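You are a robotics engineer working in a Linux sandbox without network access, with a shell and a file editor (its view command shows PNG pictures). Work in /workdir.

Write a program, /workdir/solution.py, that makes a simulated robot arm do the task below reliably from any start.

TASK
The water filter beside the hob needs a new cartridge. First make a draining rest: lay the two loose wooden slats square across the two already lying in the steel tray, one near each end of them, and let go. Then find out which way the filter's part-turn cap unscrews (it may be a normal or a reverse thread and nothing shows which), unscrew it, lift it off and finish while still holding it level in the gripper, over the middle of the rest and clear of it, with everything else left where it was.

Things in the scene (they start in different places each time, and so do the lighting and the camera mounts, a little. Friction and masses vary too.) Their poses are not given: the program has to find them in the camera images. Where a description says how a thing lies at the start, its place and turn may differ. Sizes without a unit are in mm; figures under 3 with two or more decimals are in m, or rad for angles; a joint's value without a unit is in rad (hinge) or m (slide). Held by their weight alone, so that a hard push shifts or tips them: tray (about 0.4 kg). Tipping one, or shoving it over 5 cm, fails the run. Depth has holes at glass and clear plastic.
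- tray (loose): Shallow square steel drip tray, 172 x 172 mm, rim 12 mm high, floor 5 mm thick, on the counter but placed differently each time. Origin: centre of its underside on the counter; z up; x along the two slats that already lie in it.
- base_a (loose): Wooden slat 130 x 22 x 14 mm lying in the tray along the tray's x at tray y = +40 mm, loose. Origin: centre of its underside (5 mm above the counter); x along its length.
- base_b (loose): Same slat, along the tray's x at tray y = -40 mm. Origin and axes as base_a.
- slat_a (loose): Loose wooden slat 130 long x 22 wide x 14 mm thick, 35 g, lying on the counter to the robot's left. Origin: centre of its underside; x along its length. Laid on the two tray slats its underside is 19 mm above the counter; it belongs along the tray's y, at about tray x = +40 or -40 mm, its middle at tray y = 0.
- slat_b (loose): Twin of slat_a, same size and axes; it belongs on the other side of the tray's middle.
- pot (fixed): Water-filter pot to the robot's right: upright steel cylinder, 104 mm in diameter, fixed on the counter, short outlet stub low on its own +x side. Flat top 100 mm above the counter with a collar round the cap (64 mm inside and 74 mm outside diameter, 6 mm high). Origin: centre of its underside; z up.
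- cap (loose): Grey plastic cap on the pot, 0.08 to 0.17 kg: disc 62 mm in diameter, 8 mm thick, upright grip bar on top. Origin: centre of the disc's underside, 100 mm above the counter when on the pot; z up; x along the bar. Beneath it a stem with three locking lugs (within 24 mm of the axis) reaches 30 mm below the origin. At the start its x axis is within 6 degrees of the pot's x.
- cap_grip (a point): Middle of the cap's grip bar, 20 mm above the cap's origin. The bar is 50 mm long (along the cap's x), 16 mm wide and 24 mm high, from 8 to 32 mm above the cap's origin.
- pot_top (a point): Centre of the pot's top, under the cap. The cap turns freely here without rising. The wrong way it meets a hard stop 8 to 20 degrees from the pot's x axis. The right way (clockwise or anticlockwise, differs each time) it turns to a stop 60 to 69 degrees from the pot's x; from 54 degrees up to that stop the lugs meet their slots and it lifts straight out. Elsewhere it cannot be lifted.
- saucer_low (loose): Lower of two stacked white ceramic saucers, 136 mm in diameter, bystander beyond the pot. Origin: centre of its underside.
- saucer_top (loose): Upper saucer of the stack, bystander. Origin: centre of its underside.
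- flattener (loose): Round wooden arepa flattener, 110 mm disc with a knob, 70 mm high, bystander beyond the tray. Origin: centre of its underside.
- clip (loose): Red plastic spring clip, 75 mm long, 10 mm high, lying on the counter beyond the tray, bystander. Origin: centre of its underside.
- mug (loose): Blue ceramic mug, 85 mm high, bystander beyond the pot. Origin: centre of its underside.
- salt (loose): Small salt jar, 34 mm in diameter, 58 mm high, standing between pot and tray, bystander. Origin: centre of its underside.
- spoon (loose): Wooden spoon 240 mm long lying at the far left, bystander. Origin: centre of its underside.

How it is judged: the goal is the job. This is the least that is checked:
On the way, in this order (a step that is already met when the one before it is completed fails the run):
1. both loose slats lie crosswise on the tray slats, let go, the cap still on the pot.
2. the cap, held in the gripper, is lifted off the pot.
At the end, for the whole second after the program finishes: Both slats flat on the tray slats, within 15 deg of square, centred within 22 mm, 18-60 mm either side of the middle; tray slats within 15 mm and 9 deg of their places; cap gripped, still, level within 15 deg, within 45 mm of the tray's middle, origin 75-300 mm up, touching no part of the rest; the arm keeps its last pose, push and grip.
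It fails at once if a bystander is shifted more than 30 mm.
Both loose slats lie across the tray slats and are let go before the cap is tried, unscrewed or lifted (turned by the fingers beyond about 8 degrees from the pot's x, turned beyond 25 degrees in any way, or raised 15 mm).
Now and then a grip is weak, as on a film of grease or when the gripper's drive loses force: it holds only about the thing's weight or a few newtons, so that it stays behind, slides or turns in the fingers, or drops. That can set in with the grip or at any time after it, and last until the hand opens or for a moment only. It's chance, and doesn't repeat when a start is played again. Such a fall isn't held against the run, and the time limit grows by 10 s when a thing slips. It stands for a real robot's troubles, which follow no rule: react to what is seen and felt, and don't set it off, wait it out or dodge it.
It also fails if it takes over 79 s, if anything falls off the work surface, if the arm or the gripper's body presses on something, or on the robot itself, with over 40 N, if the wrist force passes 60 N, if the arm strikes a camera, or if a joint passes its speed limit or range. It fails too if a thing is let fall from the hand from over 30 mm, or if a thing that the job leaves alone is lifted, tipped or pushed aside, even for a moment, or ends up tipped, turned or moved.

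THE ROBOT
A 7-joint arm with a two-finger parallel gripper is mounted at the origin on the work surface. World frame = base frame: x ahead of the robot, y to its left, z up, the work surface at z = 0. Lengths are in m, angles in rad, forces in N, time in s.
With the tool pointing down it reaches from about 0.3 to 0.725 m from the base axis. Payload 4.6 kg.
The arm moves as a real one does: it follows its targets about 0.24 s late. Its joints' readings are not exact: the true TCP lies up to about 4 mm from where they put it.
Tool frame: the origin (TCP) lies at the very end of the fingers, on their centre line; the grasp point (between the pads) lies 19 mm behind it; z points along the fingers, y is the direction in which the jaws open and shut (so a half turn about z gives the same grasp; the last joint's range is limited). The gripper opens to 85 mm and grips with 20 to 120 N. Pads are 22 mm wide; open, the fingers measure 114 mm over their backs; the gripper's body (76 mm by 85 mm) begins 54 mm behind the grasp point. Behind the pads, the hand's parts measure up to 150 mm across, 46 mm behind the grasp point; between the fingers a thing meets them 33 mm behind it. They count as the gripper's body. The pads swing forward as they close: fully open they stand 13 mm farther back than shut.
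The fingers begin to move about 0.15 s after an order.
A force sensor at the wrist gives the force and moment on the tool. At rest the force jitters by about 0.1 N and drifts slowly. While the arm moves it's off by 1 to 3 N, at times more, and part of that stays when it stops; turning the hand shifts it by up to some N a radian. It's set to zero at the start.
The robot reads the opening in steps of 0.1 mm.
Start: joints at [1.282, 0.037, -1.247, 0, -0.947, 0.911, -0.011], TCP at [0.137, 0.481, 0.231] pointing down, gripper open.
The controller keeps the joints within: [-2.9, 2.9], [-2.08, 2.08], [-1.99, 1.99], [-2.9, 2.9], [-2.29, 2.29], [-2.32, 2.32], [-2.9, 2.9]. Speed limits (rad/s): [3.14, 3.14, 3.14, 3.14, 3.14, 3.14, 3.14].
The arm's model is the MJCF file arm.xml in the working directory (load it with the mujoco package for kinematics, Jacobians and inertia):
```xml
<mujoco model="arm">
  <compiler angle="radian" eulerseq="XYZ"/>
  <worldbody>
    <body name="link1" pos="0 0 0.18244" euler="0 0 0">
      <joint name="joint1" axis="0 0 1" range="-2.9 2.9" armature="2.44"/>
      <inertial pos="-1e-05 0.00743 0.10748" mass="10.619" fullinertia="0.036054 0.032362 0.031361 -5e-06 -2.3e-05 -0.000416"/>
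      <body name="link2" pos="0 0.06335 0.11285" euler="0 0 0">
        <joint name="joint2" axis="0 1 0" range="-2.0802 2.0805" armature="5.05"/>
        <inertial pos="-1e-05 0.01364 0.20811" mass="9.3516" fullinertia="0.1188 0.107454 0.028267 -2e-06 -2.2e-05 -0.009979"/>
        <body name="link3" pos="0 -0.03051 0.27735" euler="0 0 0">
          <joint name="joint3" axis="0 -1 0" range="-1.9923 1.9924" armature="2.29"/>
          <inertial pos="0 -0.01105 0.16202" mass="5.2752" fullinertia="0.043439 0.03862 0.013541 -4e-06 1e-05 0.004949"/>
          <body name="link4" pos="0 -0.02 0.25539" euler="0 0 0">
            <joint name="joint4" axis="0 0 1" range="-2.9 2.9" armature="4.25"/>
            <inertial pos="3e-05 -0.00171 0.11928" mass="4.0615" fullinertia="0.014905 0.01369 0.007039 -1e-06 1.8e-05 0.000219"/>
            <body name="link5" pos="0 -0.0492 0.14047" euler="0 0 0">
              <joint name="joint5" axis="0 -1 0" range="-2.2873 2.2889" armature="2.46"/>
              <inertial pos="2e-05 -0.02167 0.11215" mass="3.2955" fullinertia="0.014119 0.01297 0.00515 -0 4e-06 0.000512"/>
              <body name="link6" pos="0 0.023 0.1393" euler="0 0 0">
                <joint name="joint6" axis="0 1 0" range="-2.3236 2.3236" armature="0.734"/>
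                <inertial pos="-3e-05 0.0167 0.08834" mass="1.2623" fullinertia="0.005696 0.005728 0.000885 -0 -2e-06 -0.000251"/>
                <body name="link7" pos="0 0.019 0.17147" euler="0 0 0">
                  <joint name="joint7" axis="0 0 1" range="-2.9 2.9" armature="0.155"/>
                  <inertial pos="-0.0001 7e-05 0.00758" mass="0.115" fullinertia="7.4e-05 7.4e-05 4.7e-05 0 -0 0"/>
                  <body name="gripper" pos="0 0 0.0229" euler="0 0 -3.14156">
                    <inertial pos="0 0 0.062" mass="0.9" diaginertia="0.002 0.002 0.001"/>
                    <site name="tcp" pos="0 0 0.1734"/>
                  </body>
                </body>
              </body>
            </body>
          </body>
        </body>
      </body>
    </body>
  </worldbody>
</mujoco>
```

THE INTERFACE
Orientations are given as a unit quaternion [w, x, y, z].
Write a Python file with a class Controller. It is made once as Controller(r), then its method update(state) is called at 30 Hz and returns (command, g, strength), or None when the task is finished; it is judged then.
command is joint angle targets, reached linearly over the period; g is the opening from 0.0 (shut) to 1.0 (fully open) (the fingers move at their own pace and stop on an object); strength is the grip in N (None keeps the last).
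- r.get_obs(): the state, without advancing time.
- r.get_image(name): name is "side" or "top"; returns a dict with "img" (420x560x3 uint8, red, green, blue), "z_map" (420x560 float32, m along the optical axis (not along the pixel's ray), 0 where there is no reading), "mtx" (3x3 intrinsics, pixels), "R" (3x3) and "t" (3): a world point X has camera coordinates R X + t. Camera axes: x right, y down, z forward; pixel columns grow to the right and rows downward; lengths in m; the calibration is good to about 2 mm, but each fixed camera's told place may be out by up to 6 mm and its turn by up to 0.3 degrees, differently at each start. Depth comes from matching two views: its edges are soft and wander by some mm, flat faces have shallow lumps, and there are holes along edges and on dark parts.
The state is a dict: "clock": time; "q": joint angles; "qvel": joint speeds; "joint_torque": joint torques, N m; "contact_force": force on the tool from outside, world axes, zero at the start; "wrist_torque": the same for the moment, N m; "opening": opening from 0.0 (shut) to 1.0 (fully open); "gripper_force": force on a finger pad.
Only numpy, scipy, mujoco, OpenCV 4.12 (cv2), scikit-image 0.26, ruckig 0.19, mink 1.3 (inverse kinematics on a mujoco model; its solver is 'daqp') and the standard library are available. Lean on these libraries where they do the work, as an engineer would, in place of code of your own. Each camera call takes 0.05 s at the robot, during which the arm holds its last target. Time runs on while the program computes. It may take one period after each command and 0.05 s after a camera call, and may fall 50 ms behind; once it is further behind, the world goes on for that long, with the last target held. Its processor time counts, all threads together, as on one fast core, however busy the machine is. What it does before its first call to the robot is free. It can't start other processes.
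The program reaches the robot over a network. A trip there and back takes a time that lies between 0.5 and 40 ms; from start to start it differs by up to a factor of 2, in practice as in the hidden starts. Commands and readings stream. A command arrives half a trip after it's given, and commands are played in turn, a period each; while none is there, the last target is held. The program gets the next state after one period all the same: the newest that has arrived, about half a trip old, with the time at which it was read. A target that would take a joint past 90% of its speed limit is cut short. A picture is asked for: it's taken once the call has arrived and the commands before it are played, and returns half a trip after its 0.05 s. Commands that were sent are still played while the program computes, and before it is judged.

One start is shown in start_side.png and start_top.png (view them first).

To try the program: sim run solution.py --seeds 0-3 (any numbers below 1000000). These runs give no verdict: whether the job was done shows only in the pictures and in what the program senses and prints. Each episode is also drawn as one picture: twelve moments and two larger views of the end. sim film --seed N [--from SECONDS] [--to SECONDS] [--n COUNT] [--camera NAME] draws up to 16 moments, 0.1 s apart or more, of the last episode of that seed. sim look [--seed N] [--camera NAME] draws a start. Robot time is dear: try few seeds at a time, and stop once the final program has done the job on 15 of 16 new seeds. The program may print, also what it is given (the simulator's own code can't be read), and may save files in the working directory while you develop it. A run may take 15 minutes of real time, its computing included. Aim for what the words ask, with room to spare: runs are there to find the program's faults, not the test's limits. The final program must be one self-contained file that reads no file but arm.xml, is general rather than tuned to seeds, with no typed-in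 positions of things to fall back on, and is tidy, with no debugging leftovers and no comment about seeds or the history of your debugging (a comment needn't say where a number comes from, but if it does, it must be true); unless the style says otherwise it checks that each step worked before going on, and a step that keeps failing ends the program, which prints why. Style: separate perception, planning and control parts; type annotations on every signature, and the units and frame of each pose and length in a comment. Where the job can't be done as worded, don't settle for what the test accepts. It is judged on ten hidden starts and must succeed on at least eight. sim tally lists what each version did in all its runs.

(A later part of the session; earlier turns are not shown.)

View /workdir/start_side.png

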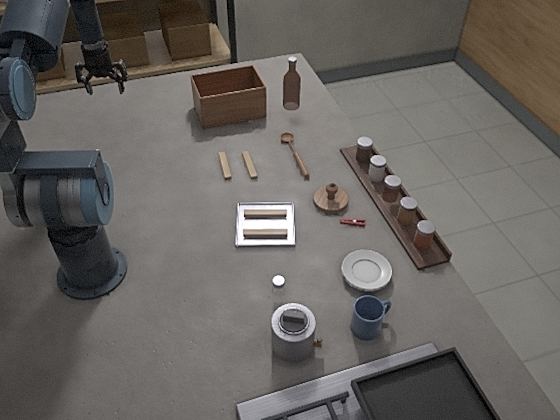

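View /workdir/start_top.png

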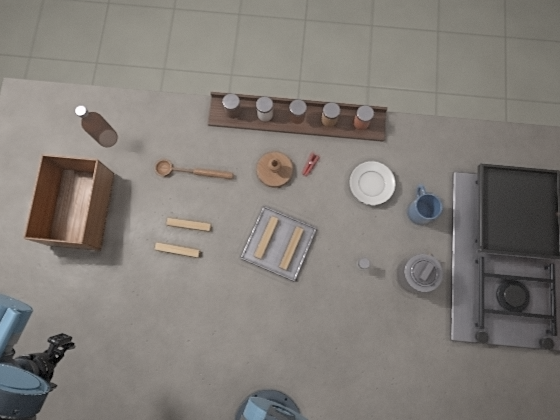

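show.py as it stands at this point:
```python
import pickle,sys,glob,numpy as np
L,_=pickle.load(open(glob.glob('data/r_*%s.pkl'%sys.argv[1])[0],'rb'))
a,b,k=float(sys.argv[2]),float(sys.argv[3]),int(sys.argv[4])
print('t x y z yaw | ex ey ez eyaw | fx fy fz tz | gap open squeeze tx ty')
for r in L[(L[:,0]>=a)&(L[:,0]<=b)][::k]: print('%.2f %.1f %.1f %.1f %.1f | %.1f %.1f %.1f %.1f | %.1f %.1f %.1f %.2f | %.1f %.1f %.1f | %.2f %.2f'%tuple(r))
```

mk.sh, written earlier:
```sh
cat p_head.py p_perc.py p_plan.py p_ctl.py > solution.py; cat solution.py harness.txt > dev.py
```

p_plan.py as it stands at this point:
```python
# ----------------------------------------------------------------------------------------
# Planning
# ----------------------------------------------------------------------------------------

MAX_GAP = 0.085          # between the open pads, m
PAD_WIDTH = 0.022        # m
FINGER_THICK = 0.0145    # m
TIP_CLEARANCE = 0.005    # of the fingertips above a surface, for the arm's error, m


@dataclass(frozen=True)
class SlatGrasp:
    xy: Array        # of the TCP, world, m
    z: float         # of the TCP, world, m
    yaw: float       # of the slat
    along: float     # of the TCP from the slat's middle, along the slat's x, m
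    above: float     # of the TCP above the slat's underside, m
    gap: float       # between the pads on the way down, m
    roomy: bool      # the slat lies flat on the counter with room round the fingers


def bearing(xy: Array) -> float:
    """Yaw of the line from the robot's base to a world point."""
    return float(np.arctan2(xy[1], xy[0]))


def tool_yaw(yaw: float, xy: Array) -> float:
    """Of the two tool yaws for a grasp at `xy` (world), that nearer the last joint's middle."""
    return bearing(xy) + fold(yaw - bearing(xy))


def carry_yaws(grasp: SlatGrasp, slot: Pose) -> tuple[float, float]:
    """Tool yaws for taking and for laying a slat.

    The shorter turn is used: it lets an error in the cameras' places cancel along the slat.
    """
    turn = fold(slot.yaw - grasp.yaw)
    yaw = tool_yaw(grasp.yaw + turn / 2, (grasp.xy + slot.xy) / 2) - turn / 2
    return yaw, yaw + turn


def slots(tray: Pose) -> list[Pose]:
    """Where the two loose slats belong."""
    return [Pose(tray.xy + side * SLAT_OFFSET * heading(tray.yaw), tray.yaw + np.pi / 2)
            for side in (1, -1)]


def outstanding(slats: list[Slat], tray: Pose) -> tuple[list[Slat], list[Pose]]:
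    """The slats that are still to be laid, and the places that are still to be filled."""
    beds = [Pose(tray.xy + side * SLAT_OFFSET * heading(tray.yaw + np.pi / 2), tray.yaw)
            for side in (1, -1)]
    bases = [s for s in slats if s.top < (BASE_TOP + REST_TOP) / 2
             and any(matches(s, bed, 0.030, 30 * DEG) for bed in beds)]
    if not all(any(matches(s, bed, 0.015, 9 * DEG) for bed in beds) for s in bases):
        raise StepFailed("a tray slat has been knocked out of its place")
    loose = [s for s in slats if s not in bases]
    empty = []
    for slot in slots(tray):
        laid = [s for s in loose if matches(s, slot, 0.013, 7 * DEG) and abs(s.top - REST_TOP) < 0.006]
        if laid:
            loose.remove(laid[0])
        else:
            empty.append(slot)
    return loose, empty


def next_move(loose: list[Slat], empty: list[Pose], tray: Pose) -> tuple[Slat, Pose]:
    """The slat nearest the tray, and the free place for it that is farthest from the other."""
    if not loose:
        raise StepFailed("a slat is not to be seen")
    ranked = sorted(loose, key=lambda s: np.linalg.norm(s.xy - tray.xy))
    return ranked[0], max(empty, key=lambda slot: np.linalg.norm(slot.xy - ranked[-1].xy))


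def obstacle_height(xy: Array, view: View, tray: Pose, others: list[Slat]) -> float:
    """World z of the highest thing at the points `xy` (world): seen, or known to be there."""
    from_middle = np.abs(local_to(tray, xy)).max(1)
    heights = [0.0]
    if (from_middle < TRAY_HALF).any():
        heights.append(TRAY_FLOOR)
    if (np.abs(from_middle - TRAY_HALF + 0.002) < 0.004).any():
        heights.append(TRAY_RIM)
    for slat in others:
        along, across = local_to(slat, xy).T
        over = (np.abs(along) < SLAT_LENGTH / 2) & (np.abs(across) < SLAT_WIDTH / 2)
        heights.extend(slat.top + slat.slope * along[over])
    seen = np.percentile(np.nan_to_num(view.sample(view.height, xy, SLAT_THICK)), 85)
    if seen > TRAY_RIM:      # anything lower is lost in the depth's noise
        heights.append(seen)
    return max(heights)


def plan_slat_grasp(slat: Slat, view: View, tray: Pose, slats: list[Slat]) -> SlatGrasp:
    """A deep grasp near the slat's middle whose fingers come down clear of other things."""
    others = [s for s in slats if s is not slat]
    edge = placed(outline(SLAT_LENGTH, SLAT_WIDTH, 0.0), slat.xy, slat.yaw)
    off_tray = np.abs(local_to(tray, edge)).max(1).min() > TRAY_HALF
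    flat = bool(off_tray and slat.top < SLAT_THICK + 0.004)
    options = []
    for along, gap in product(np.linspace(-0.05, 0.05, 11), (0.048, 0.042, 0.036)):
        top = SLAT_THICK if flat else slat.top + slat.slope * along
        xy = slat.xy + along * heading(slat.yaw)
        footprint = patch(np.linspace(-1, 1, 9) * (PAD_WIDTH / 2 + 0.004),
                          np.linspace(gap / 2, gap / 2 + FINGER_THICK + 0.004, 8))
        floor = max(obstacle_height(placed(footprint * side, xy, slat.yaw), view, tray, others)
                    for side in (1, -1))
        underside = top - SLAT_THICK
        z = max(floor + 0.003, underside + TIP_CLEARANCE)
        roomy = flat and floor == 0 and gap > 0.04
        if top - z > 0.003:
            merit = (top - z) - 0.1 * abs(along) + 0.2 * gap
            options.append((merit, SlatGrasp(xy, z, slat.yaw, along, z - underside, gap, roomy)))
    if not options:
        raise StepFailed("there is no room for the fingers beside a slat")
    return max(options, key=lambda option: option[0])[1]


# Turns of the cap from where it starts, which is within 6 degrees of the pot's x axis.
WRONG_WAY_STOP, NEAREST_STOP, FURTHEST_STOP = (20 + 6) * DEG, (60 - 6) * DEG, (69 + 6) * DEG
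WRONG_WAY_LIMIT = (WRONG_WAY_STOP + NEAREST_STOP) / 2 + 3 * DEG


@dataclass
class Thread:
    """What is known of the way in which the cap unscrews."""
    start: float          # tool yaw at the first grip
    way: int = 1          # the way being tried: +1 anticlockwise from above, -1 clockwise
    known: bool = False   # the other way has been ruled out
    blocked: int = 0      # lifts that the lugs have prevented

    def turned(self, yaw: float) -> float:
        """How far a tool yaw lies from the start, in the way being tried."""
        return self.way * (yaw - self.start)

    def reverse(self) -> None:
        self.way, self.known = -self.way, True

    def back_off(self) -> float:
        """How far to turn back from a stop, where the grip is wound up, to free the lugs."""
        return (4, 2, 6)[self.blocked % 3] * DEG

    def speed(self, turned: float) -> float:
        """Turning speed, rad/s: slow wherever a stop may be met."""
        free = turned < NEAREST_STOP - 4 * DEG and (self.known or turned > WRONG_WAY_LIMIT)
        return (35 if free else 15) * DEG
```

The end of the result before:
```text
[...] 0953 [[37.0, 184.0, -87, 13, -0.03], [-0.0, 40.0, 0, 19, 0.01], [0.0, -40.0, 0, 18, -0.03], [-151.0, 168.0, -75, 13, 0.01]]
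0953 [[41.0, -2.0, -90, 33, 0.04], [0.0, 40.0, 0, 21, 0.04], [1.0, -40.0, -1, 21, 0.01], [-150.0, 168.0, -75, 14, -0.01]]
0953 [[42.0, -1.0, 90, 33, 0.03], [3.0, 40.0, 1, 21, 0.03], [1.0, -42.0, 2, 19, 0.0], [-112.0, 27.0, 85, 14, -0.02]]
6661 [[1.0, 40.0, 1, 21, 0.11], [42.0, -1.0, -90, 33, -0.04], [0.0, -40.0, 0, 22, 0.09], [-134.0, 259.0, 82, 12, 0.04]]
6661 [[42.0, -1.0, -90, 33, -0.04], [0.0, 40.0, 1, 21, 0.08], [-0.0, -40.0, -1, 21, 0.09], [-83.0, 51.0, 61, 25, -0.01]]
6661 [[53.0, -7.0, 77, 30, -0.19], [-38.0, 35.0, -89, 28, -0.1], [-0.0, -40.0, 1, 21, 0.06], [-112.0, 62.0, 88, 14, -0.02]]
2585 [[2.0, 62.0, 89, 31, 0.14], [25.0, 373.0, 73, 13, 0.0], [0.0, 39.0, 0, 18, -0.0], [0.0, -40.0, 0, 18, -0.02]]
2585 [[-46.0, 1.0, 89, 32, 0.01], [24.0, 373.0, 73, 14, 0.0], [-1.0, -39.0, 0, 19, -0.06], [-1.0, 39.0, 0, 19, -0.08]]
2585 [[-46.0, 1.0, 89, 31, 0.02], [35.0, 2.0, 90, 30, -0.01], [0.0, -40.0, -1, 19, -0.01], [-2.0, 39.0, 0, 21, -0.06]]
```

```bash
cd /workdir; sed -i 's/s.top < (BASE_TOP + REST_TOP) \/ 2$/s.top < REST_TOP - 0.005/' p_plan.py; sh mk.sh; cat dev.py drop.txt > devdrop.py
cat > capf.txt <<'E'

_B2 = Controller
class Controller(_B2):
    n = 0
    def update(s, st):
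        a = s.arm
        if MODE == 0 and s.n < 10 and a.strength > 30 and a.pose[2] > CAP_GRIP_Z + 0.036 or 0 < s.n < 10:
            s.n += 1; st = dict(st, gripper_force=5.0)
        return super().update(st)
E
(cat dev.py capf.txt; echo "MODE=0") > devc0.py
(cat dev.py capf.txt; echo "MODE=1
Thread.back_off = lambda s: (4 if s.blocked else 22) * DEG") > devc1.py
sim run devdrop.py --seeds 15-18; sim run devc0.py --seeds 19;  sim run devc1.py --seeds 20
```

```text
seed 15: ran (33.37 s, 0.84 s of it while the program computed)
  peaks (forces smoothed over 0.04 s; joint_speed as a share of its limit): {'wrist_N': 17.39, 'joint_speed': 0.46}
  printed:
    /workdir/data/r_5765824731.pkl
       grasp [0.005 0.    0.048] True
      9.3 s  slat set down
       grasp [0.005 0.    0.048] True
    DROP 2 0.5740841771761022
     17.8 s  the slat has slipped from the hand
       grasp [0.0166 0.     0.048 ] False
     28.9 s  slat set down
     31.5 s  both slats lie across the tray slats
seed 16: ran (36.08 s, 0.88 s of it while the program computed)
  peaks (forces smoothed over 0.04 s; joint_speed as a share of its limit): {'wrist_N': 15.42, 'joint_speed': 0.53}
  printed:
    /workdir/data/r_5765851340.pkl
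       grasp [0.005 0.    0.048] True
    DROP 1 0.7774041937579838
      6.9 s  the slat has slipped from the hand
       grasp [0.0248 0.     0.048 ] False
     19.4 s  slat set down
       grasp [0.005 0.    0.048] True
     31.4 s  slat set down
     34.2 s  both slats lie across the tray slats
seed 17: ran (33.34 s, 0.9 s of it while the program computed)
  peaks (forces smoothed over 0.04 s; joint_speed as a share of its limit): {'wrist_N': 19.59, 'joint_speed': 0.51}
  printed:
    /workdir/data/r_5765983294.pkl
       grasp [0.005 0.    0.048] True
      9.6 s  slat lowered without feeling the rest
       grasp [0.005 0.    0.048] True
     16.9 s  the grip on the slat is poor: leaving it to start again
       grasp [0.005 0.    0.048] True
     28.8 s  slat set down
     31.5 s  both slats lie across the tray slats
seed 18: ran (43.78 s, 1.06 s of it while the program computed)
  peaks (forces smoothed over 0.04 s; joint_speed as a share of its limit): {'wrist_N': 18.51, 'joint_speed': 0.51}
  printed:
    /workdir/data/r_5765987544.pkl
       grasp [0.005 0.    0.048] True
      5.0 s  the grip on the slat is poor: leaving it to start again
       grasp [0.005 0.    0.048] True
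    DROP 2 0.8527523385136121
     14.6 s  the slat has slipped from the hand
       grasp [0.0227 0.     0.048 ] False
     27.2 s  slat set down
       grasp [0.005 0.    0.048] True
     39.2 s  slat set down
     41.9 s  both slats lie across the tray slats
seed 15 drawn, picture: /workdir/pics/film_31_15.png
seed 16 drawn, picture: /workdir/pics/film_31_16.png
seed 17 drawn, picture: /workdir/pics/film_31_17.png
seed 18 drawn, picture: /workdir/pics/film_31_18.png
4 run
seed 19: ran (61.59 s, 0.72 s of it while the program computed)
  peaks (forces smoothed over 0.04 s; joint_speed as a share of its limit): {'wrist_N': 21.06, 'joint_speed': 0.51}
  printed:
    /workdir/data/r_5823428247.pkl
      9.4 s  slat set down
     20.9 s  slat set down
     23.5 s  both slats lie across the tray slats
     35.8 s  the cap stops +17 degrees from its start
     39.0 s  the cap stops -67 degrees from its start
     42.1 s  the grip fails while lifting the cap
     55.0 s  the cap stops -66 degrees from its start
     60.1 s  the cap is held over the rest
seed 19 drawn, picture: /workdir/pics/film_32_19.png
1 run
seed 20: ran (57.19 s, 0.6 s of it while the program computed)
  peaks (forces smoothed over 0.04 s; joint_speed as a share of its limit): {'wrist_N': 24.38, 'joint_speed': 0.6}
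  printed:
    /workdir/data/r_5884911907.pkl
      9.8 s  slat set down
     21.2 s  slat set down
     24.0 s  both slats lie across the tray slats
     36.0 s  the cap stops +15 degrees from its start
     38.3 s  the cap stops -61 degrees from its start
     39.7 s  the lugs hold the cap down
     50.8 s  the cap stops -64 degrees from its start
     55.7 s  the cap is held over the rest
seed 20 drawn, picture: /workdir/pics/film_33_20.png
1 run
```

```bash
cd /workdir; python show.py 3294 4.5 10.2 4; python show.py 8247 41.8 47 6; cat solution.py
```

```text
t x y z yaw | ex ey ez eyaw | fx fy fz tz | gap open squeeze tx ty
4.51 468.2 250.6 5.0 103.8 | 0.0 0.0 0.2 -0.0 | 0.1 -0.1 0.3 -0.01 | 0.0 45.5 0.0 | 0.01 -0.01
4.64 468.2 250.6 5.0 103.8 | 0.0 0.0 0.1 -0.0 | -0.2 -0.2 0.2 -0.00 | 0.0 26.1 0.0 | 0.01 -0.00
4.78 468.2 250.6 5.0 103.8 | 0.1 0.1 0.1 -0.0 | -2.0 -1.0 14.5 -0.01 | 0.0 21.2 21.7 | -0.20 0.36
4.91 468.2 250.6 11.1 103.8 | 0.1 0.1 -6.0 -0.0 | -2.1 -1.2 14.5 -0.01 | 0.0 21.2 21.7 | -0.19 0.37
5.04 468.2 250.6 29.5 103.8 | 0.1 0.1 -24.1 -0.0 | 0.3 -0.1 -0.6 0.00 | 0.0 21.2 20.2 | 0.03 -0.02
5.17 468.2 250.6 48.8 103.8 | -0.4 -0.2 -36.3 -0.0 | -0.6 -1.1 -0.6 0.00 | 0.0 21.2 20.2 | -0.01 0.00
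5.31 468.2 250.6 57.7 103.8 | 0.1 0.1 -29.6 -0.0 | 0.5 1.2 -0.9 0.01 | 0.0 21.2 20.2 | 0.01 0.01
5.44 468.2 250.6 58.0 103.8 | 0.5 0.3 -13.7 -0.0 | 0.0 0.7 1.2 -0.01 | 0.0 21.2 20.2 | 0.02 -0.02
5.58 468.6 247.4 58.0 103.5 | -0.0 3.4 -4.9 0.3 | -0.6 0.3 0.7 -0.01 | 0.0 21.2 20.2 | 0.01 -0.01
5.71 471.0 227.4 58.0 101.7 | -2.7 22.8 -1.8 2.1 | -0.1 0.8 -0.2 0.01 | 0.0 21.2 20.2 | 0.01 -0.01
5.84 475.6 190.8 58.0 98.2 | -6.3 53.5 0.0 5.0 | -0.6 1.3 -0.5 0.01 | 0.0 21.2 20.2 | 0.05 -0.01
5.97 480.5 151.1 58.0 94.5 | -8.7 73.6 0.2 6.9 | 0.7 1.9 1.4 -0.00 | 0.0 21.2 20.2 | 0.05 -0.00
6.11 485.4 111.4 58.0 90.8 | -9.3 81.9 0.3 7.7 | -0.2 0.3 1.5 -0.00 | 0.0 21.2 20.2 | 0.02 -0.02
6.24 490.3 71.7 58.0 87.1 | -9.3 84.8 0.4 7.9 | 1.4 -0.7 0.7 0.01 | 0.0 21.2 20.2 | 0.00 -0.01
6.38 495.2 32.0 58.0 83.4 | -9.2 85.8 0.4 8.0 | 1.0 0.1 -1.2 0.00 | 0.0 21.2 20.2 | -0.00 -0.02
6.51 500.1 -7.7 58.0 79.7 | -9.2 86.2 0.4 8.0 | -0.6 -0.8 -0.3 -0.01 | 0.0 21.2 20.2 | -0.01 -0.02
6.64 504.5 -44.1 58.0 76.3 | -9.3 83.0 0.2 7.7 | 0.5 1.0 0.9 -0.01 | 0.0 21.2 20.2 | -0.01 0.01
6.78 506.9 -63.3 58.0 74.5 | -7.3 63.2 -0.1 5.9 | -0.3 -0.5 -1.1 0.01 | 0.0 21.2 20.2 | -0.03 -0.01
6.91 507.3 -66.1 58.0 74.3 | -3.8 32.5 -0.1 3.0 | 0.8 -0.8 -1.0 0.00 | 0.0 21.2 20.2 | -0.06 -0.01
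7.04 507.3 -66.1 58.0 74.3 | -1.9 12.2 -0.1 1.1 | -0.3 -0.2 -0.3 0.00 | 0.0 21.2 20.2 | -0.04 -0.01
7.17 507.3 -66.1 57.6 74.3 | -0.8 4.1 0.4 0.4 | -0.1 -0.3 0.0 0.01 | 0.0 21.2 20.2 | -0.02 -0.00
7.31 507.3 -66.1 50.0 74.3 | -0.4 1.4 8.0 0.1 | 0.4 0.7 -0.1 0.02 | 0.0 21.7 8.1 | -0.01 -0.01
7.44 507.3 -66.1 39.3 74.3 | -0.0 0.5 17.4 0.1 | 0.6 0.5 0.3 -0.00 | 0.0 21.7 7.8 | -0.01 0.00
7.58 507.3 -66.1 32.3 74.3 | 0.4 0.1 17.9 0.0 | 0.1 0.5 -0.3 -0.01 | 0.0 21.7 7.7 | -0.01 -0.01
7.71 507.3 -66.1 32.0 74.3 | 0.1 -0.0 9.1 0.0 | -0.6 -0.2 -0.9 0.00 | 0.0 21.7 7.7 | 0.01 0.00
7.84 507.3 -66.1 32.0 74.3 | -0.1 -0.1 3.3 0.0 | 0.6 0.3 -1.5 0.01 | 0.0 21.7 7.7 | -0.01 -0.03
7.97 507.3 -66.1 32.0 74.3 | -0.0 -0.1 1.2 0.0 | -0.0 0.6 -0.2 0.02 | 0.0 21.7 7.7 | -0.02 -0.01
8.11 507.3 -66.1 31.2 74.3 | 0.0 -0.1 1.3 0.0 | 0.2 -0.3 0.1 -0.01 | 0.0 21.7 7.7 | -0.01 -0.02
8.24 507.3 -66.1 30.1 74.3 | 0.1 -0.0 1.9 0.0 | 0.1 -0.5 0.2 -0.01 | 0.0 21.7 7.7 | -0.01 -0.01
8.38 507.3 -66.1 29.1 74.3 | 0.0 -0.0 2.2 0.0 | 0.1 -0.7 0.1 -0.01 | 0.0 21.7 7.7 | -0.01 -0.01
8.51 507.3 -66.1 28.0 74.3 | 0.0 -0.0 2.3 0.0 | -0.2 -0.2 0.3 -0.01 | 0.0 21.7 7.7 | -0.02 -0.03
8.64 507.3 -66.1 26.9 74.3 | 0.0 -0.0 2.3 0.0 | -0.2 -0.4 0.3 -0.00 | 0.0 21.7 7.7 | -0.01 -0.03
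8.78 507.3 -66.1 25.9 74.3 | 0.0 -0.0 2.3 0.0 | -0.2 0.0 0.1 0.00 | 0.0 21.7 7.7 | -0.01 -0.01
8.91 507.3 -66.1 24.8 74.3 | -0.0 -0.0 2.3 0.0 | -0.1 0.0 0.2 -0.01 | 0.0 21.7 7.7 | -0.01 -0.00
9.04 507.3 -66.1 23.7 74.3 | 0.0 -0.0 2.3 0.0 | 0.7 -0.6 0.1 -0.02 | 0.0 21.7 7.7 | 0.00 -0.00
9.18 507.3 -66.1 22.7 74.3 | 0.0 -0.0 2.3 0.0 | 0.1 0.0 -0.1 0.00 | 0.0 21.7 7.7 | -0.01 -0.00
9.31 507.3 -66.1 21.6 74.3 | 0.0 -0.0 2.3 -0.0 | -0.1 -0.0 1.1 -0.00 | 0.0 21.7 7.9 | 0.00 0.05
9.44 507.3 -66.1 21.0 74.3 | 0.0 -0.0 1.9 0.0 | -0.3 -0.2 1.1 -0.00 | 0.0 21.7 7.7 | 0.01 0.06
9.57 507.3 -66.1 21.0 74.3 | 0.0 -0.0 0.9 -0.0 | -0.2 -0.0 1.2 -0.00 | 0.0 21.7 7.7 | 0.00 0.02
9.71 507.3 -66.1 21.0 74.3 | 0.0 -0.0 0.3 -0.0 | -0.2 -0.3 0.8 -0.01 | 38.0 21.7 7.7 | 0.02 0.04
9.84 507.3 -66.1 21.0 74.3 | 0.0 0.0 0.1 -0.0 | 0.1 -0.5 0.4 -0.01 | 38.0 28.7 0.0 | 0.02 -0.00
9.97 507.3 -66.1 21.0 74.3 | -0.0 0.0 0.0 -0.0 | -0.1 -0.5 0.1 -0.01 | 38.0 38.0 0.0 | 0.00 -0.01
10.11 507.3 -66.1 24.2 74.3 | -0.0 -0.0 -3.2 -0.0 | -0.0 -0.4 0.1 -0.01 | 38.0 38.0 0.0 | 0.01 -0.00
t x y z yaw | ex ey ez eyaw | fx fy fz tz | gap open squeeze tx ty
41.80 535.2 -361.6 148.9 -91.3 | 0.0 0.0 -7.4 0.0 | -1.0 -0.2 -1.2 0.01 | 0.0 15.0 37.0 | -0.00 -0.00
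42.00 535.2 -361.6 159.8 -91.3 | 0.0 0.1 -13.2 0.0 | -0.5 -0.2 -1.5 -0.00 | 0.0 15.0 37.0 | 0.00 0.00
42.20 535.2 -361.6 150.8 -91.3 | -0.0 0.1 4.1 0.0 | -0.4 -0.5 -1.5 0.00 | 0.0 15.0 5.0 | 0.02 -0.00
42.40 535.2 -361.6 148.4 -91.3 | 0.3 -0.1 7.5 0.0 | -0.2 -0.3 -1.4 -0.01 | 0.0 15.0 5.0 | 0.02 -0.01
42.60 535.2 -361.6 146.0 -91.3 | 0.1 0.0 4.8 0.0 | -0.6 -0.3 -1.5 0.00 | 0.0 15.0 37.0 | 0.02 -0.00
42.80 535.2 -361.6 143.6 -91.3 | 0.0 0.1 3.9 0.0 | -0.8 -0.2 -1.4 -0.00 | 0.0 15.0 37.0 | 0.01 0.00
43.00 535.2 -361.6 141.2 -91.3 | -0.0 0.1 3.7 0.0 | -0.6 -0.3 -1.3 0.00 | 0.0 15.0 37.0 | 0.01 -0.00
43.20 535.2 -361.6 138.8 -91.3 | -0.1 0.1 3.6 0.0 | -0.4 -0.5 -1.2 0.00 | 0.0 15.0 37.0 | 0.00 -0.00
43.40 535.2 -361.6 136.4 -91.3 | -0.1 0.1 3.5 0.0 | -0.7 -0.3 -1.1 0.00 | 0.0 15.0 37.0 | -0.00 -0.00
43.60 535.2 -361.6 134.0 -91.3 | -0.1 0.2 3.5 0.0 | -0.5 -0.2 -0.8 0.00 | 0.0 15.0 37.0 | 0.01 -0.01
43.80 535.2 -361.6 131.6 -91.3 | -0.0 0.1 3.6 0.0 | -0.0 -0.1 -1.4 -0.00 | 0.0 15.0 37.0 | 0.01 -0.01
44.00 535.2 -361.6 129.2 -91.3 | 0.0 0.1 3.6 0.0 | -0.6 -0.4 -1.5 0.00 | 0.0 15.0 37.0 | 0.02 -0.01
44.20 535.2 -361.6 126.8 -91.3 | 0.0 0.1 3.6 0.0 | -0.3 -0.1 -1.0 0.00 | 0.0 15.0 37.0 | 0.01 -0.00
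44.40 535.2 -361.6 124.4 -91.3 | 0.0 0.1 3.6 0.0 | -0.4 -0.7 -0.9 -0.01 | 0.0 15.0 37.0 | 0.01 -0.01
44.60 535.2 -361.6 122.0 -91.3 | 0.0 0.1 3.6 0.0 | -0.5 -0.5 -1.1 -0.01 | 0.0 15.0 37.0 | 0.01 -0.00
44.80 535.2 -361.6 119.6 -91.3 | 0.0 0.1 3.6 0.0 | -0.3 -0.4 -0.9 -0.01 | 0.0 15.0 37.0 | 0.02 -0.01
45.00 535.2 -361.6 117.2 -91.3 | 0.0 0.1 3.6 0.0 | 0.0 -0.3 -0.7 -0.00 | 0.0 15.0 37.0 | 0.01 -0.00
45.20 535.2 -361.6 114.8 -91.3 | 0.0 0.0 3.6 -0.0 | -0.8 -0.3 -1.2 -0.01 | 0.0 15.0 37.0 | 0.01 -0.01
45.40 535.2 -361.6 113.0 -91.3 | 0.0 0.0 3.0 -0.0 | -0.3 -0.5 -1.6 0.00 | 0.0 15.0 37.0 | 0.01 0.00
45.60 535.2 -361.6 113.0 -91.3 | -0.0 0.0 0.8 -0.0 | -0.5 -0.2 -1.5 0.00 | 0.0 15.0 37.0 | 0.01 -0.00
45.80 535.2 -361.6 113.0 -91.3 | 0.0 0.0 0.2 -0.0 | -0.4 -0.5 -1.3 -0.01 | 38.0 15.0 37.0 | 0.01 -0.01
46.00 535.2 -361.6 113.0 -91.3 | 0.1 -0.1 0.2 -0.0 | -0.6 -0.5 0.2 -0.01 | 38.0 37.7 0.0 | 0.02 -0.01
46.20 535.2 -361.6 116.2 -91.3 | 0.0 -0.0 -3.1 -0.0 | -0.4 -0.5 0.3 0.00 | 38.0 38.0 0.0 | 0.01 -0.01
46.40 535.2 -361.6 144.9 -91.3 | -0.1 -0.0 -31.1 -0.0 | -0.6 0.2 -0.8 -0.01 | 38.0 38.0 0.0 | 0.01 0.00
46.60 535.2 -361.6 162.8 -91.3 | 0.1 -0.1 -30.8 -0.0 | 0.2 -0.2 -0.1 -0.00 | 38.0 38.0 0.0 | -0.01 0.01
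46.80 533.7 -358.5 163.3 -90.6 | 2.0 -3.6 -8.7 -0.6 | -0.3 -0.1 0.5 -0.00 | 38.0 38.0 0.0 | -0.00 -0.00
47.00 515.8 -320.4 166.3 -83.2 | 18.4 -39.9 -4.6 -7.7 | -0.3 -0.2 -1.2 -0.01 | 38.0 38.0 0.0 | -0.04 -0.01
"""Lay two slats across the tray, then unscrew the filter cap and hold it over them.

Lengths are in m, angles in rad, forces in N and times in s.  Positions are in the world
frame (x ahead, y left, z up, counter at z = 0) and a yaw is a turn about world z from
world x, unless a comment says otherwise.
"""
from __future__ import annotations

from collections.abc import Callable, Generator
from dataclasses import dataclass
from itertools import combinations, product
from typing import Any

import cv2
import mink
import mujoco
import numpy as np
import ruckig
from scipy import ndimage, optimize
from scipy.spatial.transform import Rotation

Array = np.ndarray
DEG = np.pi / 180

# Sizes of the things, m.
SLAT_LENGTH, SLAT_WIDTH, SLAT_THICK = 0.130, 0.022, 0.014
SLAT_OFFSET = 0.040                  # from the tray's middle to a slat's centre line
TRAY_HALF, TRAY_FLOOR, TRAY_RIM = 0.086, 0.005, 0.012
BASE_TOP = TRAY_FLOOR + SLAT_THICK   # world z of the tray slats' tops
REST_TOP = BASE_TOP + SLAT_THICK     # world z of the laid slats' tops
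POT_RADIUS, POT_TOP = 0.052, 0.100
COLLAR_RADIUS, COLLAR_HEIGHT = 0.037, 0.006
DISC_RADIUS, DISC_THICK = 0.031, 0.008
BAR_LENGTH, BAR_WIDTH = 0.050, 0.016
BAR_TOP = 0.032                      # above the cap's origin
STEM_LENGTH = 0.030                  # below the cap's origin


class StepFailed(Exception):
    """A step of the job cannot be completed; the message says why."""


def heading(yaw: float) -> Array:
    """Horizontal unit vector (world xy) at a yaw."""
    return np.array([np.cos(yaw), np.sin(yaw)])


def fold(angle: float) -> float:
    """The angle reduced to +-90 degrees, for things that look the same after a half turn."""
    return (angle + np.pi / 2) % np.pi - np.pi / 2


def patch(along: Array, across: Array) -> Array:
    """All combinations of two sets of coordinates, as (n, 2) points."""
    return np.stack(np.meshgrid(along, across, indexing="ij"), -1).reshape(-1, 2)


def placed(local: Array, xy: Array, yaw: float) -> Array:
    """World xy of points given in a frame at `xy` (world) turned by `yaw`."""
    return xy + local @ np.stack([heading(yaw), heading(yaw + np.pi / 2)])


# ----------------------------------------------------------------------------------------
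# Perception
# ----------------------------------------------------------------------------------------

CELL = 0.002                         # side of a cell in the overhead maps, m
MAP_X = np.arange(0.20, 0.80, CELL)  # world x of the maps' rows: the counter within reach
MAP_Y = np.arange(-0.56, 0.56, CELL)  # world y of the maps' columns
MAP_XY = patch(MAP_X, MAP_Y)
MAP_SHAPE = (len(MAP_X), len(MAP_Y))


@dataclass(frozen=True, eq=False)
class Pose:
    xy: Array      # of the thing's middle, world, m
    yaw: float     # of the thing's x axis


@dataclass(frozen=True, eq=False)
class Slat(Pose):
    top: float     # world z of the upper face at its middle, m
    slope: float   # rise of the upper face per length along the slat's x axis


class View:
    """Pictures of a still scene from one camera, averaged, with the camera's pose."""

    def __init__(self, shots: list[dict[str, Array]], earlier: View | None = None) -> None:
        self.rgb = np.mean([s["img"] for s in shots], axis=0, dtype=np.float32)
        depths = np.stack([s["z_map"] for s in shots])
        readings = (depths > 0).sum(0)
        self.valid = readings > 0
        self.depth = depths.sum(0) / np.maximum(readings, 1)
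        self.mtx = shots[0]["mtx"]
        rows, cols = np.indices(self.depth.shape)
        self.rays = np.dstack([cols, rows, np.ones_like(rows)]) @ np.linalg.inv(self.mtx).T
        if earlier is None:
            self.rot = shots[0]["R"]                    # world to camera
            self.eye = -self.rot.T @ shots[0]["t"]      # camera's place, world, m
            self._level()
        else:
            self.rot, self.eye = earlier.rot, earlier.eye
        self.cloud = self._points()                     # per pixel, world, m
        self.height = np.where(self.valid, self.cloud[..., 2], np.nan)

    def _points(self) -> Array:
        return (self.rays * self.depth[..., None]) @ self.rot + self.eye

    def _level(self) -> None:
        """Correct the camera's tilt and height so that the counter lies at z = 0."""
        points = self._points()[self.valid][::5]
        points = points[in_map(points) & (np.abs(points[:, 2]) < 0.025)]
        design = np.c_[points[:, :2] - self.eye[:2], np.ones(len(points))]
        plane = np.array([0.0, 0.0, np.median(points[:, 2])])
        for band in (0.010, 0.007, 0.005, 0.005):
            near = np.abs(design @ plane - points[:, 2]) < band
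            plane = np.linalg.lstsq(design[near], points[near, 2], rcond=None)[0]
        self.rot = self.rot @ Rotation.from_rotvec([-plane[1], plane[0], 0.0]).as_matrix().T
        self.eye = self.eye - [0.0, 0.0, plane[2]]

    def shift(self, xy: Array) -> None:
        """Correct the camera's place by a horizontal offset (world, m)."""
        self.eye = self.eye + np.r_[xy, 0.0]
        self.cloud = self._points()

    def sample(self, image: Array, xy: Array, z: float | Array) -> Array:
        """Values of a one-channel image where the world points (xy, z) appear in it."""
        points = np.column_stack([xy, np.broadcast_to(z, len(xy))])
        u, v, w = self.mtx @ self.rot @ (points - self.eye).T
        return ndimage.map_coordinates(image, [v / w, u / w], order=1, mode="nearest")

    def height_at(self, xy: Array, z: float) -> float:
        """Median world z seen along the lines of sight to the points (xy, z); nan if none."""
        seen = self.sample(self.height, xy, z)
        seen = seen[np.isfinite(seen)]
        return float(np.median(seen)) if len(seen) else np.nan

    def woodiness(self) -> Array:
        """Per pixel: high where it is both yellower and brighter than the counter."""
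        counter = in_map(self.cloud) & (np.abs(self.height) < 0.004)
        red, green, blue = np.moveaxis(self.rgb / np.median(self.rgb[counter], axis=0), -1, 0)
        return np.clip(np.minimum(red - blue, 2.0 * (green - blue)), 0.0, None) * green


def local_to(frame: Pose, xy: Array) -> Array:
    """World xy expressed in a thing's own frame."""
    return placed(xy - frame.xy, np.zeros(2), -frame.yaw)


def in_map(points: Array) -> Array:
    """Which world points lie over the mapped part of the counter."""
    x, y = points[..., 0], points[..., 1]
    return (x > MAP_X[0]) & (x < MAP_X[-1]) & (y > MAP_Y[0]) & (y < MAP_Y[-1])


def fit_pose(score: Callable[[Array, float], float], guess: Pose) -> Pose:
    """The planar pose near a guess with the highest score."""
    start = np.r_[guess.xy, guess.yaw]
    step = np.array([0.002, 0.002, 3 * DEG])

    def cost(steps: Array) -> float:
        pose = start + steps * step
        return -score(pose[:2], pose[2])

    best = optimize.minimize(cost, np.zeros(3), method="Nelder-Mead", options={
        "initial_simplex": np.vstack([np.zeros(3), np.eye(3)]), "xatol": 0.05, "fatol": np.inf})
    pose = start + best.x * step
    return Pose(pose[:2], pose[2])


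def outline(length: float, width: float, margin: float) -> Array:
    """Points `margin` outside the edges of a rectangle, in its own frame, m."""
    along = np.linspace(-0.45, 0.45, 24) * length
    across = np.linspace(-0.3, 0.3, 5) * width
    sides = np.array([-1.0, 1.0])
    return np.vstack([patch(along, sides * (width / 2 + margin)),
                      patch(sides * (length / 2 + margin), across)])


# In a slat's own frame, m: points just inside, then just outside its outline; points on its face.
SLAT_EDGES = np.vstack([outline(SLAT_LENGTH, SLAT_WIDTH, margin) for margin in (-0.003, 0.003)])
SLAT_FACE = patch(np.linspace(-0.055, 0.055, 20), np.array([-0.003, 0.003]))


def slat_guesses(view: View, wood: Array) -> list[Pose]:
    """Places where a slat-shaped filter responds to the wood colour, best first."""
< truncated lines 260-609 >
...elf.target[3]) @ mink.SO3.from_x_radians(np.pi)
        self.reach.set_target(mink.SE3.from_rotation_and_translation(turn, self.target[:3]))
        for _ in range(3):
            change = mink.solve_ik(self.commanded, [self.reach, self.posture], 1.0, "daqp",
                                   damping=1e-6, limits=self.limits)
            self.commanded.integrate_inplace(change, 1.0)
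        return self.commanded.q.copy(), float(np.clip(self.gap / MAX_GAP, 0, 1)), self.strength

    def wait(self, seconds: float) -> Step:
        for _ in range(round(seconds / PERIOD)):
            yield

    def tare(self) -> Step:
        """Zero the wrist sensor; the tool must be at rest."""
        readings = []
        for _ in range(4):
            yield
            readings.append(self.load)
        self.zero = self.zero + np.mean(readings, axis=0)
        self.load = self.load - np.mean(readings, axis=0)

    def move(self, goal: Array, speed: float = 0.55, stop: Check = never) -> Step:
        """Send the target along a straight line to a tool pose; False if `stop` cut it short."""
        planner, request = ruckig.Ruckig(4), ruckig.InputParameter(4)
        request.current_position, request.target_position = list(self.target), list(goal)
        shift = goal - self.target
        wrist_turn = shift[3] - (bearing(goal) - bearing(self.target))
        duration = max(np.linalg.norm(shift[:3]) / speed, abs(wrist_turn) / WRIST_SPEED, PERIOD)
        request.max_velocity = list(np.maximum(np.abs(shift) / duration, 1e-3))
        request.max_acceleration = [1.2] * 3 + [5.0]
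        request.max_jerk = [8.0] * 3 + [30.0]
        request.synchronization = ruckig.Synchronization.Phase
        path = ruckig.Trajectory(4)
        planner.calculate(request, path)
        for time in np.arange(PERIOD, path.duration + PERIOD, PERIOD):
            if stop():
                return False
            self.target = np.array(path.at_time(min(time, path.duration))[0])
            yield
        return True

    def settle(self, tolerance: float = 0.001, stop: Check = never) -> Step:
        """Wait until the tool is within a distance (m) of its target; False if `stop` came first."""
        for _ in range(round(1.5 / PERIOD)):
            if stop():
                return False
            if np.linalg.norm((self.pose - self.target) * [1, 1, 1, 0.05]) < tolerance:
                return True
            yield
        raise StepFailed("the arm does not reach its target")

    def go(self, goal: Array, speed: float = 0.55, tolerance: float = 0.001,
           stop: Check = never) -> Step:
        """Move to a tool pose and wait for the arm; False if `stop` cut it short."""
        return (yield from self.move(goal, speed, stop)) and (yield from self.settle(tolerance, stop))

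    def at_height(self, z: float) -> Array:
        """The present target with another world z."""
        return np.r_[self.target[:2], z, self.target[3]]

    def lower(self, z: float, speed: float, stop: Check = never) -> Step:
        """Go down to world z, unless `stop` or a touch comes first; True on a touch."""
        def touching() -> bool:
            return self.load[2] > TOUCH_FORCE

        yield from self.go(self.at_height(z), speed, 0.0007, lambda: touching() or stop())
        if not touching():
            return False
        level = self.pose[2]
        self.target[2] = level + 0.002       # a brief pull upwards ends the lagging descent
        yield from self.wait(0.1)
        self.target[2] = level + 0.0005
        yield from self.wait(0.1)
        return True

    def fingers(self, gap: float, strength: float) -> Step:
        """Move the fingers to a gap (m) and wait until they stand still."""
        self.gap, self.strength = gap, strength
        yield from self.wait(0.25)
        for _ in range(round(1.0 / PERIOD)):
            before = self.opening
            yield from self.wait(0.07)
            if abs(self.opening - before) < 0.0003:
                return

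    def holds(self, width: float) -> bool:
        """Whether the pads rest on something of this width (m)."""
        return abs(self.opening - width) < 0.003

    def grips(self, width: float) -> bool:
        """Whether the pads press on something of this width (m) about as hard as ordered."""
        return self.holds(width) and self.squeeze > 0.7 * self.strength

    def comply(self) -> None:
        """Give way to sideways force for one period; the gain is low as the arm is stiff and late."""
        force = np.linalg.norm(self.load[:2])
        if force > FORCE_NOISE:
            self.target[:2] += PERIOD * 7e-5 * (1 - FORCE_NOISE / force) * self.load[:2]

    def comply_for(self, seconds: float) -> Step:
        for _ in range(round(seconds / PERIOD)):
            self.comply()
            yield


class Job:
    """The steps of the job, each checked before the next."""

    def __init__(self, arm: Arm, cameras: Cameras) -> None:
        self.arm, self.cameras = arm, cameras
        self.lookout = arm.target.copy()     # tool pose that leaves both cameras a clear view

    def report(self, text: str) -> None:
        print(f"{self.arm.clock:5.1f} s  {text}")

    def run(self) -> Step:
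        view = self.cameras.calibrate()
        tray = find_tray(find_slats(view))
        view = yield from self.build_rest(view, tray)
        yield from self.fetch_cap(view, tray)

    def survey(self) -> Step:
        """Draw the arm out of the cameras' way and return the overhead view."""
        arm = self.arm
        yield from arm.move(arm.at_height(arm.target[2] + 0.05))
        yield from arm.go(self.lookout, tolerance=0.03)
        return self.cameras.look("top")

    def build_rest(self, view: View, tray: Pose) -> Step:
        """Lay slats until both are seen in place; returns the view that shows it."""
        for _ in range(2 + MAX_TRIES):
            slats = find_slats(view)
            loose, empty = outstanding(slats, tray)
            if not empty:
                self.report("both slats lie across the tray slats")
                return view
            slat, slot = next_move(loose, empty, tray)
            yield from self.lay_slat(plan_slat_grasp(slat, view, tray, slats), slot)
            view = yield from self.survey()
        raise StepFailed("the slats do not stay on the rest")

    def lay_slat(self, grasp: SlatGrasp, slot: Pose) -> Step:
        """Carry one slat to its place.  Ends with the hand open, whether or not it got there."""
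        arm = self.arm
        yaw, end_yaw = carry_yaws(grasp, slot)
        yield from self.grip_slat(grasp, yaw)
        above = grasp.above + arm.target[2] - grasp.z
        carry_z = REST_TOP + CARRY_CLEARANCE + above
        end_xy = slot.xy + grasp.along * np.cos(yaw - grasp.yaw) * heading(end_yaw)

        def weak() -> bool:
            return not arm.grips(SLAT_WIDTH)

        def lost() -> bool:
            return not arm.holds(SLAT_WIDTH)

        if not (yield from arm.go(arm.at_height(carry_z), 0.15, 0.012, weak)):
            self.report("the grip on the slat is poor: leaving it to start again")
            yield from arm.lower(grasp.z, 2 * CREEP, lost)
        elif ((yield from arm.go(np.r_[end_xy, carry_z, end_yaw], 0.3, 0.006, lost))
              and (yield from arm.go(arm.at_height(BASE_TOP + above + 0.008), 0.08, 0.003, lost))):
            yield from arm.tare()
            touched = yield from arm.lower(BASE_TOP + above - 0.003, CREEP, lost)
            self.report("slat set down" if touched else "slat lowered without feeling the rest")
        else:
            self.report("the slat has slipped from the hand")
        yield from arm.fingers(SLAT_WIDTH + 0.016, SOFT_GRIP)

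    def grip_slat(self, grasp: SlatGrasp, yaw: float) -> Step:
        """Bring the fingers down round a slat and close them."""
        arm = self.arm
        arm.gap = grasp.gap
        yield from arm.go(np.r_[grasp.xy, grasp.z + 0.05, yaw], tolerance=0.01)
        yield from arm.go(arm.at_height(grasp.z + 0.016), 0.15, tolerance=0.002)
        yield from arm.tare()
        if (yield from arm.lower(grasp.z, 0.03 if grasp.roomy else CREEP)):
            yield from arm.go(arm.at_height(arm.target[2] + 0.002))
        yield from arm.fingers(0.0, SOFT_GRIP)

    def fetch_cap(self, view: View, tray: Pose) -> Step:
        """Unscrew the cap, lift it off and hold it over the rest."""
        arm = self.arm
        yield from self.feel_for_cap(fit_cap(view, find_cap(view)))
        thread = Thread(start=arm.target[3])
        for _ in range(MAX_TRIES):
            yield from self.unscrew(thread)
            seat = arm.target.copy()
            if (yield from self.lift_cap(thread)) and (yield from self.carry_cap(tray)):
                self.report("the cap is held over the rest")
                return
            yield from arm.fingers(BAR_GAP, SOFT_GRIP)
            view = yield from self.survey()
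            cap = fit_cap(view, find_cap(view))
            yield from self.straddle_bar(seat[:2], seat[3] + fold(cap.yaw - seat[3]))
            yield from arm.tare()
        raise StepFailed("the cap keeps slipping or sticking")

    def straddle_bar(self, xy: Array, yaw: float) -> Step:
        """Bring the open fingers down round the cap's bar at `xy` (world)."""
        arm = self.arm
        yield from arm.go(np.r_[xy, CAP_HOVER_Z, yaw], tolerance=0.004)
        yield from arm.tare()
        if (yield from arm.lower(CAP_GRIP_Z, 0.06)) and arm.target[2] > CAP_GRIP_Z + 0.005:
            raise StepFailed("something is in the fingers' way at the cap")

    def feel_for_cap(self, cap: Pose) -> Step:
        """Put the open hand round the bar, on the cap's axis, found by feel along and across it."""
        arm = self.arm
        yaw = tool_yaw(cap.yaw, cap.xy)
        arm.gap = BAR_LENGTH + 0.026
        yield from self.straddle_bar(cap.xy, tool_yaw(yaw + np.pi / 2, cap.xy))
        yield from self.centre_on(BAR_LENGTH)
        yield from arm.fingers(BAR_LENGTH + 0.020, SOFT_GRIP)
        yield from arm.move(np.r_[arm.target[:3], yaw])
        arm.gap = BAR_GAP
        yield from arm.settle()
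        yield from self.centre_on(BAR_WIDTH)
        yield from arm.settle(0.0005)

    def centre_on(self, width: float) -> Step:
        """Close slowly until a pad meets the bar, `width` (m) across, and centre the hand on it."""
        arm = self.arm
        jaws = heading(arm.target[3] + np.pi / 2)
        yield from arm.tare()
        while (abs(arm.load[:2] @ jaws) < TOUCH_FORCE and arm.opening > width
               and arm.gap > width - 0.008):
            arm.gap -= 0.020 * PERIOD
            yield
        push = arm.load[:2] @ jaws
        offset = max(arm.opening - width, 0.0) / 2 * np.sign(push) * (abs(push) > FORCE_NOISE)
        arm.gap = arm.opening + 0.002
        yield from arm.move(arm.target + np.r_[offset * jaws, 0.0, 0.0])

    def unscrew(self, thread: Thread) -> Step:
        """Grip the cap, find the way in which it turns far and leave it just short of that stop."""
        arm = self.arm
        for _ in range(MAX_TRIES):
            yield from self.grip_bar()
            while (yield from self.turn(thread)):
                turned = thread.turned(arm.pose[3])
                arm.target[3] = arm.pose[3] - thread.way * thread.back_off()
                self.report(f"the cap stops {thread.way * turned / DEG:+.0f} degrees from its start")
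                if turned > WRONG_WAY_LIMIT:
                    yield from arm.comply_for(0.5)
                    return
                if thread.known:
                    raise StepFailed("the cap does not turn far either way")
                thread.reverse()
            self.report("the grip on the cap is poor: gripping again")
            pried = max(arm.opening - BAR_WIDTH, 0.0) / PAD_WIDTH
            arm.target[3] = arm.pose[3] - thread.way * min(pried, 10 * DEG)
            yield from arm.fingers(BAR_GAP, SOFT_GRIP)
            yield from arm.settle()
            yield from arm.tare()
        raise StepFailed("the fingers get no firm grip on the cap")

    def grip_bar(self) -> Step:
        """Close softly, so that hand and cap can line up, then firmly."""
        arm = self.arm
        arm.gap, arm.strength = 0.0, SOFT_GRIP
        yield from arm.comply_for(0.6)
        arm.strength = FIRM_GRIP
        yield from arm.comply_for(0.4)

    def turn(self, thread: Thread) -> Step:
        """Turn the cap until it meets a stop (True) or the grip is found poor (False)."""
        arm = self.arm
        while arm.grips(BAR_WIDTH):
            if -thread.way * arm.load[3] > STOP_TORQUE:
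                return True
            turned = thread.turned(arm.target[3])
            if turned > FURTHEST_STOP + 15 * DEG:
                raise StepFailed("the cap turns without meeting a stop")
            arm.target[3] += thread.way * thread.speed(turned) * PERIOD
            arm.comply()
            yield
        return False

    def lift_cap(self, thread: Thread) -> Step:
        """Draw the cap straight up, clear of the pot (True), or else put it back (False)."""
        arm = self.arm
        seat_z = arm.target[2]
        while arm.grips(BAR_WIDTH) and arm.load[2] > -LIFT_FORCE:
            if arm.target[2] > seat_z + CAP_LIFT:
                return True
            risen = arm.pose[2] - seat_z
            speed = 0.004 if risen < 0.003 else 0.025 if risen < STEM_LENGTH else 0.06
            arm.target[2] += speed * PERIOD
            arm.comply()
            yield
        blocked = arm.load[2] <= -LIFT_FORCE
        thread.blocked += int(blocked)
        self.report("the lugs hold the cap down" if blocked else "the grip fails while lifting the cap")
        arm.target[2], arm.strength = arm.pose[2], SOFT_GRIP
        yield from arm.lower(seat_z, 1.5 * CREEP, lambda: not arm.holds(BAR_WIDTH))
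        return False

    def carry_cap(self, tray: Pose) -> Step:
        """Bring the cap to rest over the tray's middle; False if it leaves the hand."""
        arm = self.arm
        goal = np.r_[tray.xy, arm.target[2:]]
        if not (yield from arm.go(goal, 0.4, 0.001, lambda: not arm.holds(BAR_WIDTH))):
            self.report("the cap has slipped from the hand")
            return False
        if not arm.grips(BAR_WIDTH):
            self.report("warning: the grip on the cap has become weak")
        return True


class Controller:
    def __init__(self, r: Any) -> None:
        model = mujoco.MjModel.from_xml_path("arm.xml")
        self.arm = Arm(model, r.get_obs())
        self.job = Job(self.arm, Cameras(r))
        self.steps = self.job.run()

    def update(self, state: dict[str, Any]) -> tuple[Array, float, float] | None:
        self.arm.sense(state)
        try:
            next(self.steps)
        except StopIteration:
            return None
        except StepFailed as failure:
            self.job.report(f"giving up: {failure}")
            return None
        return self.arm.command()
```

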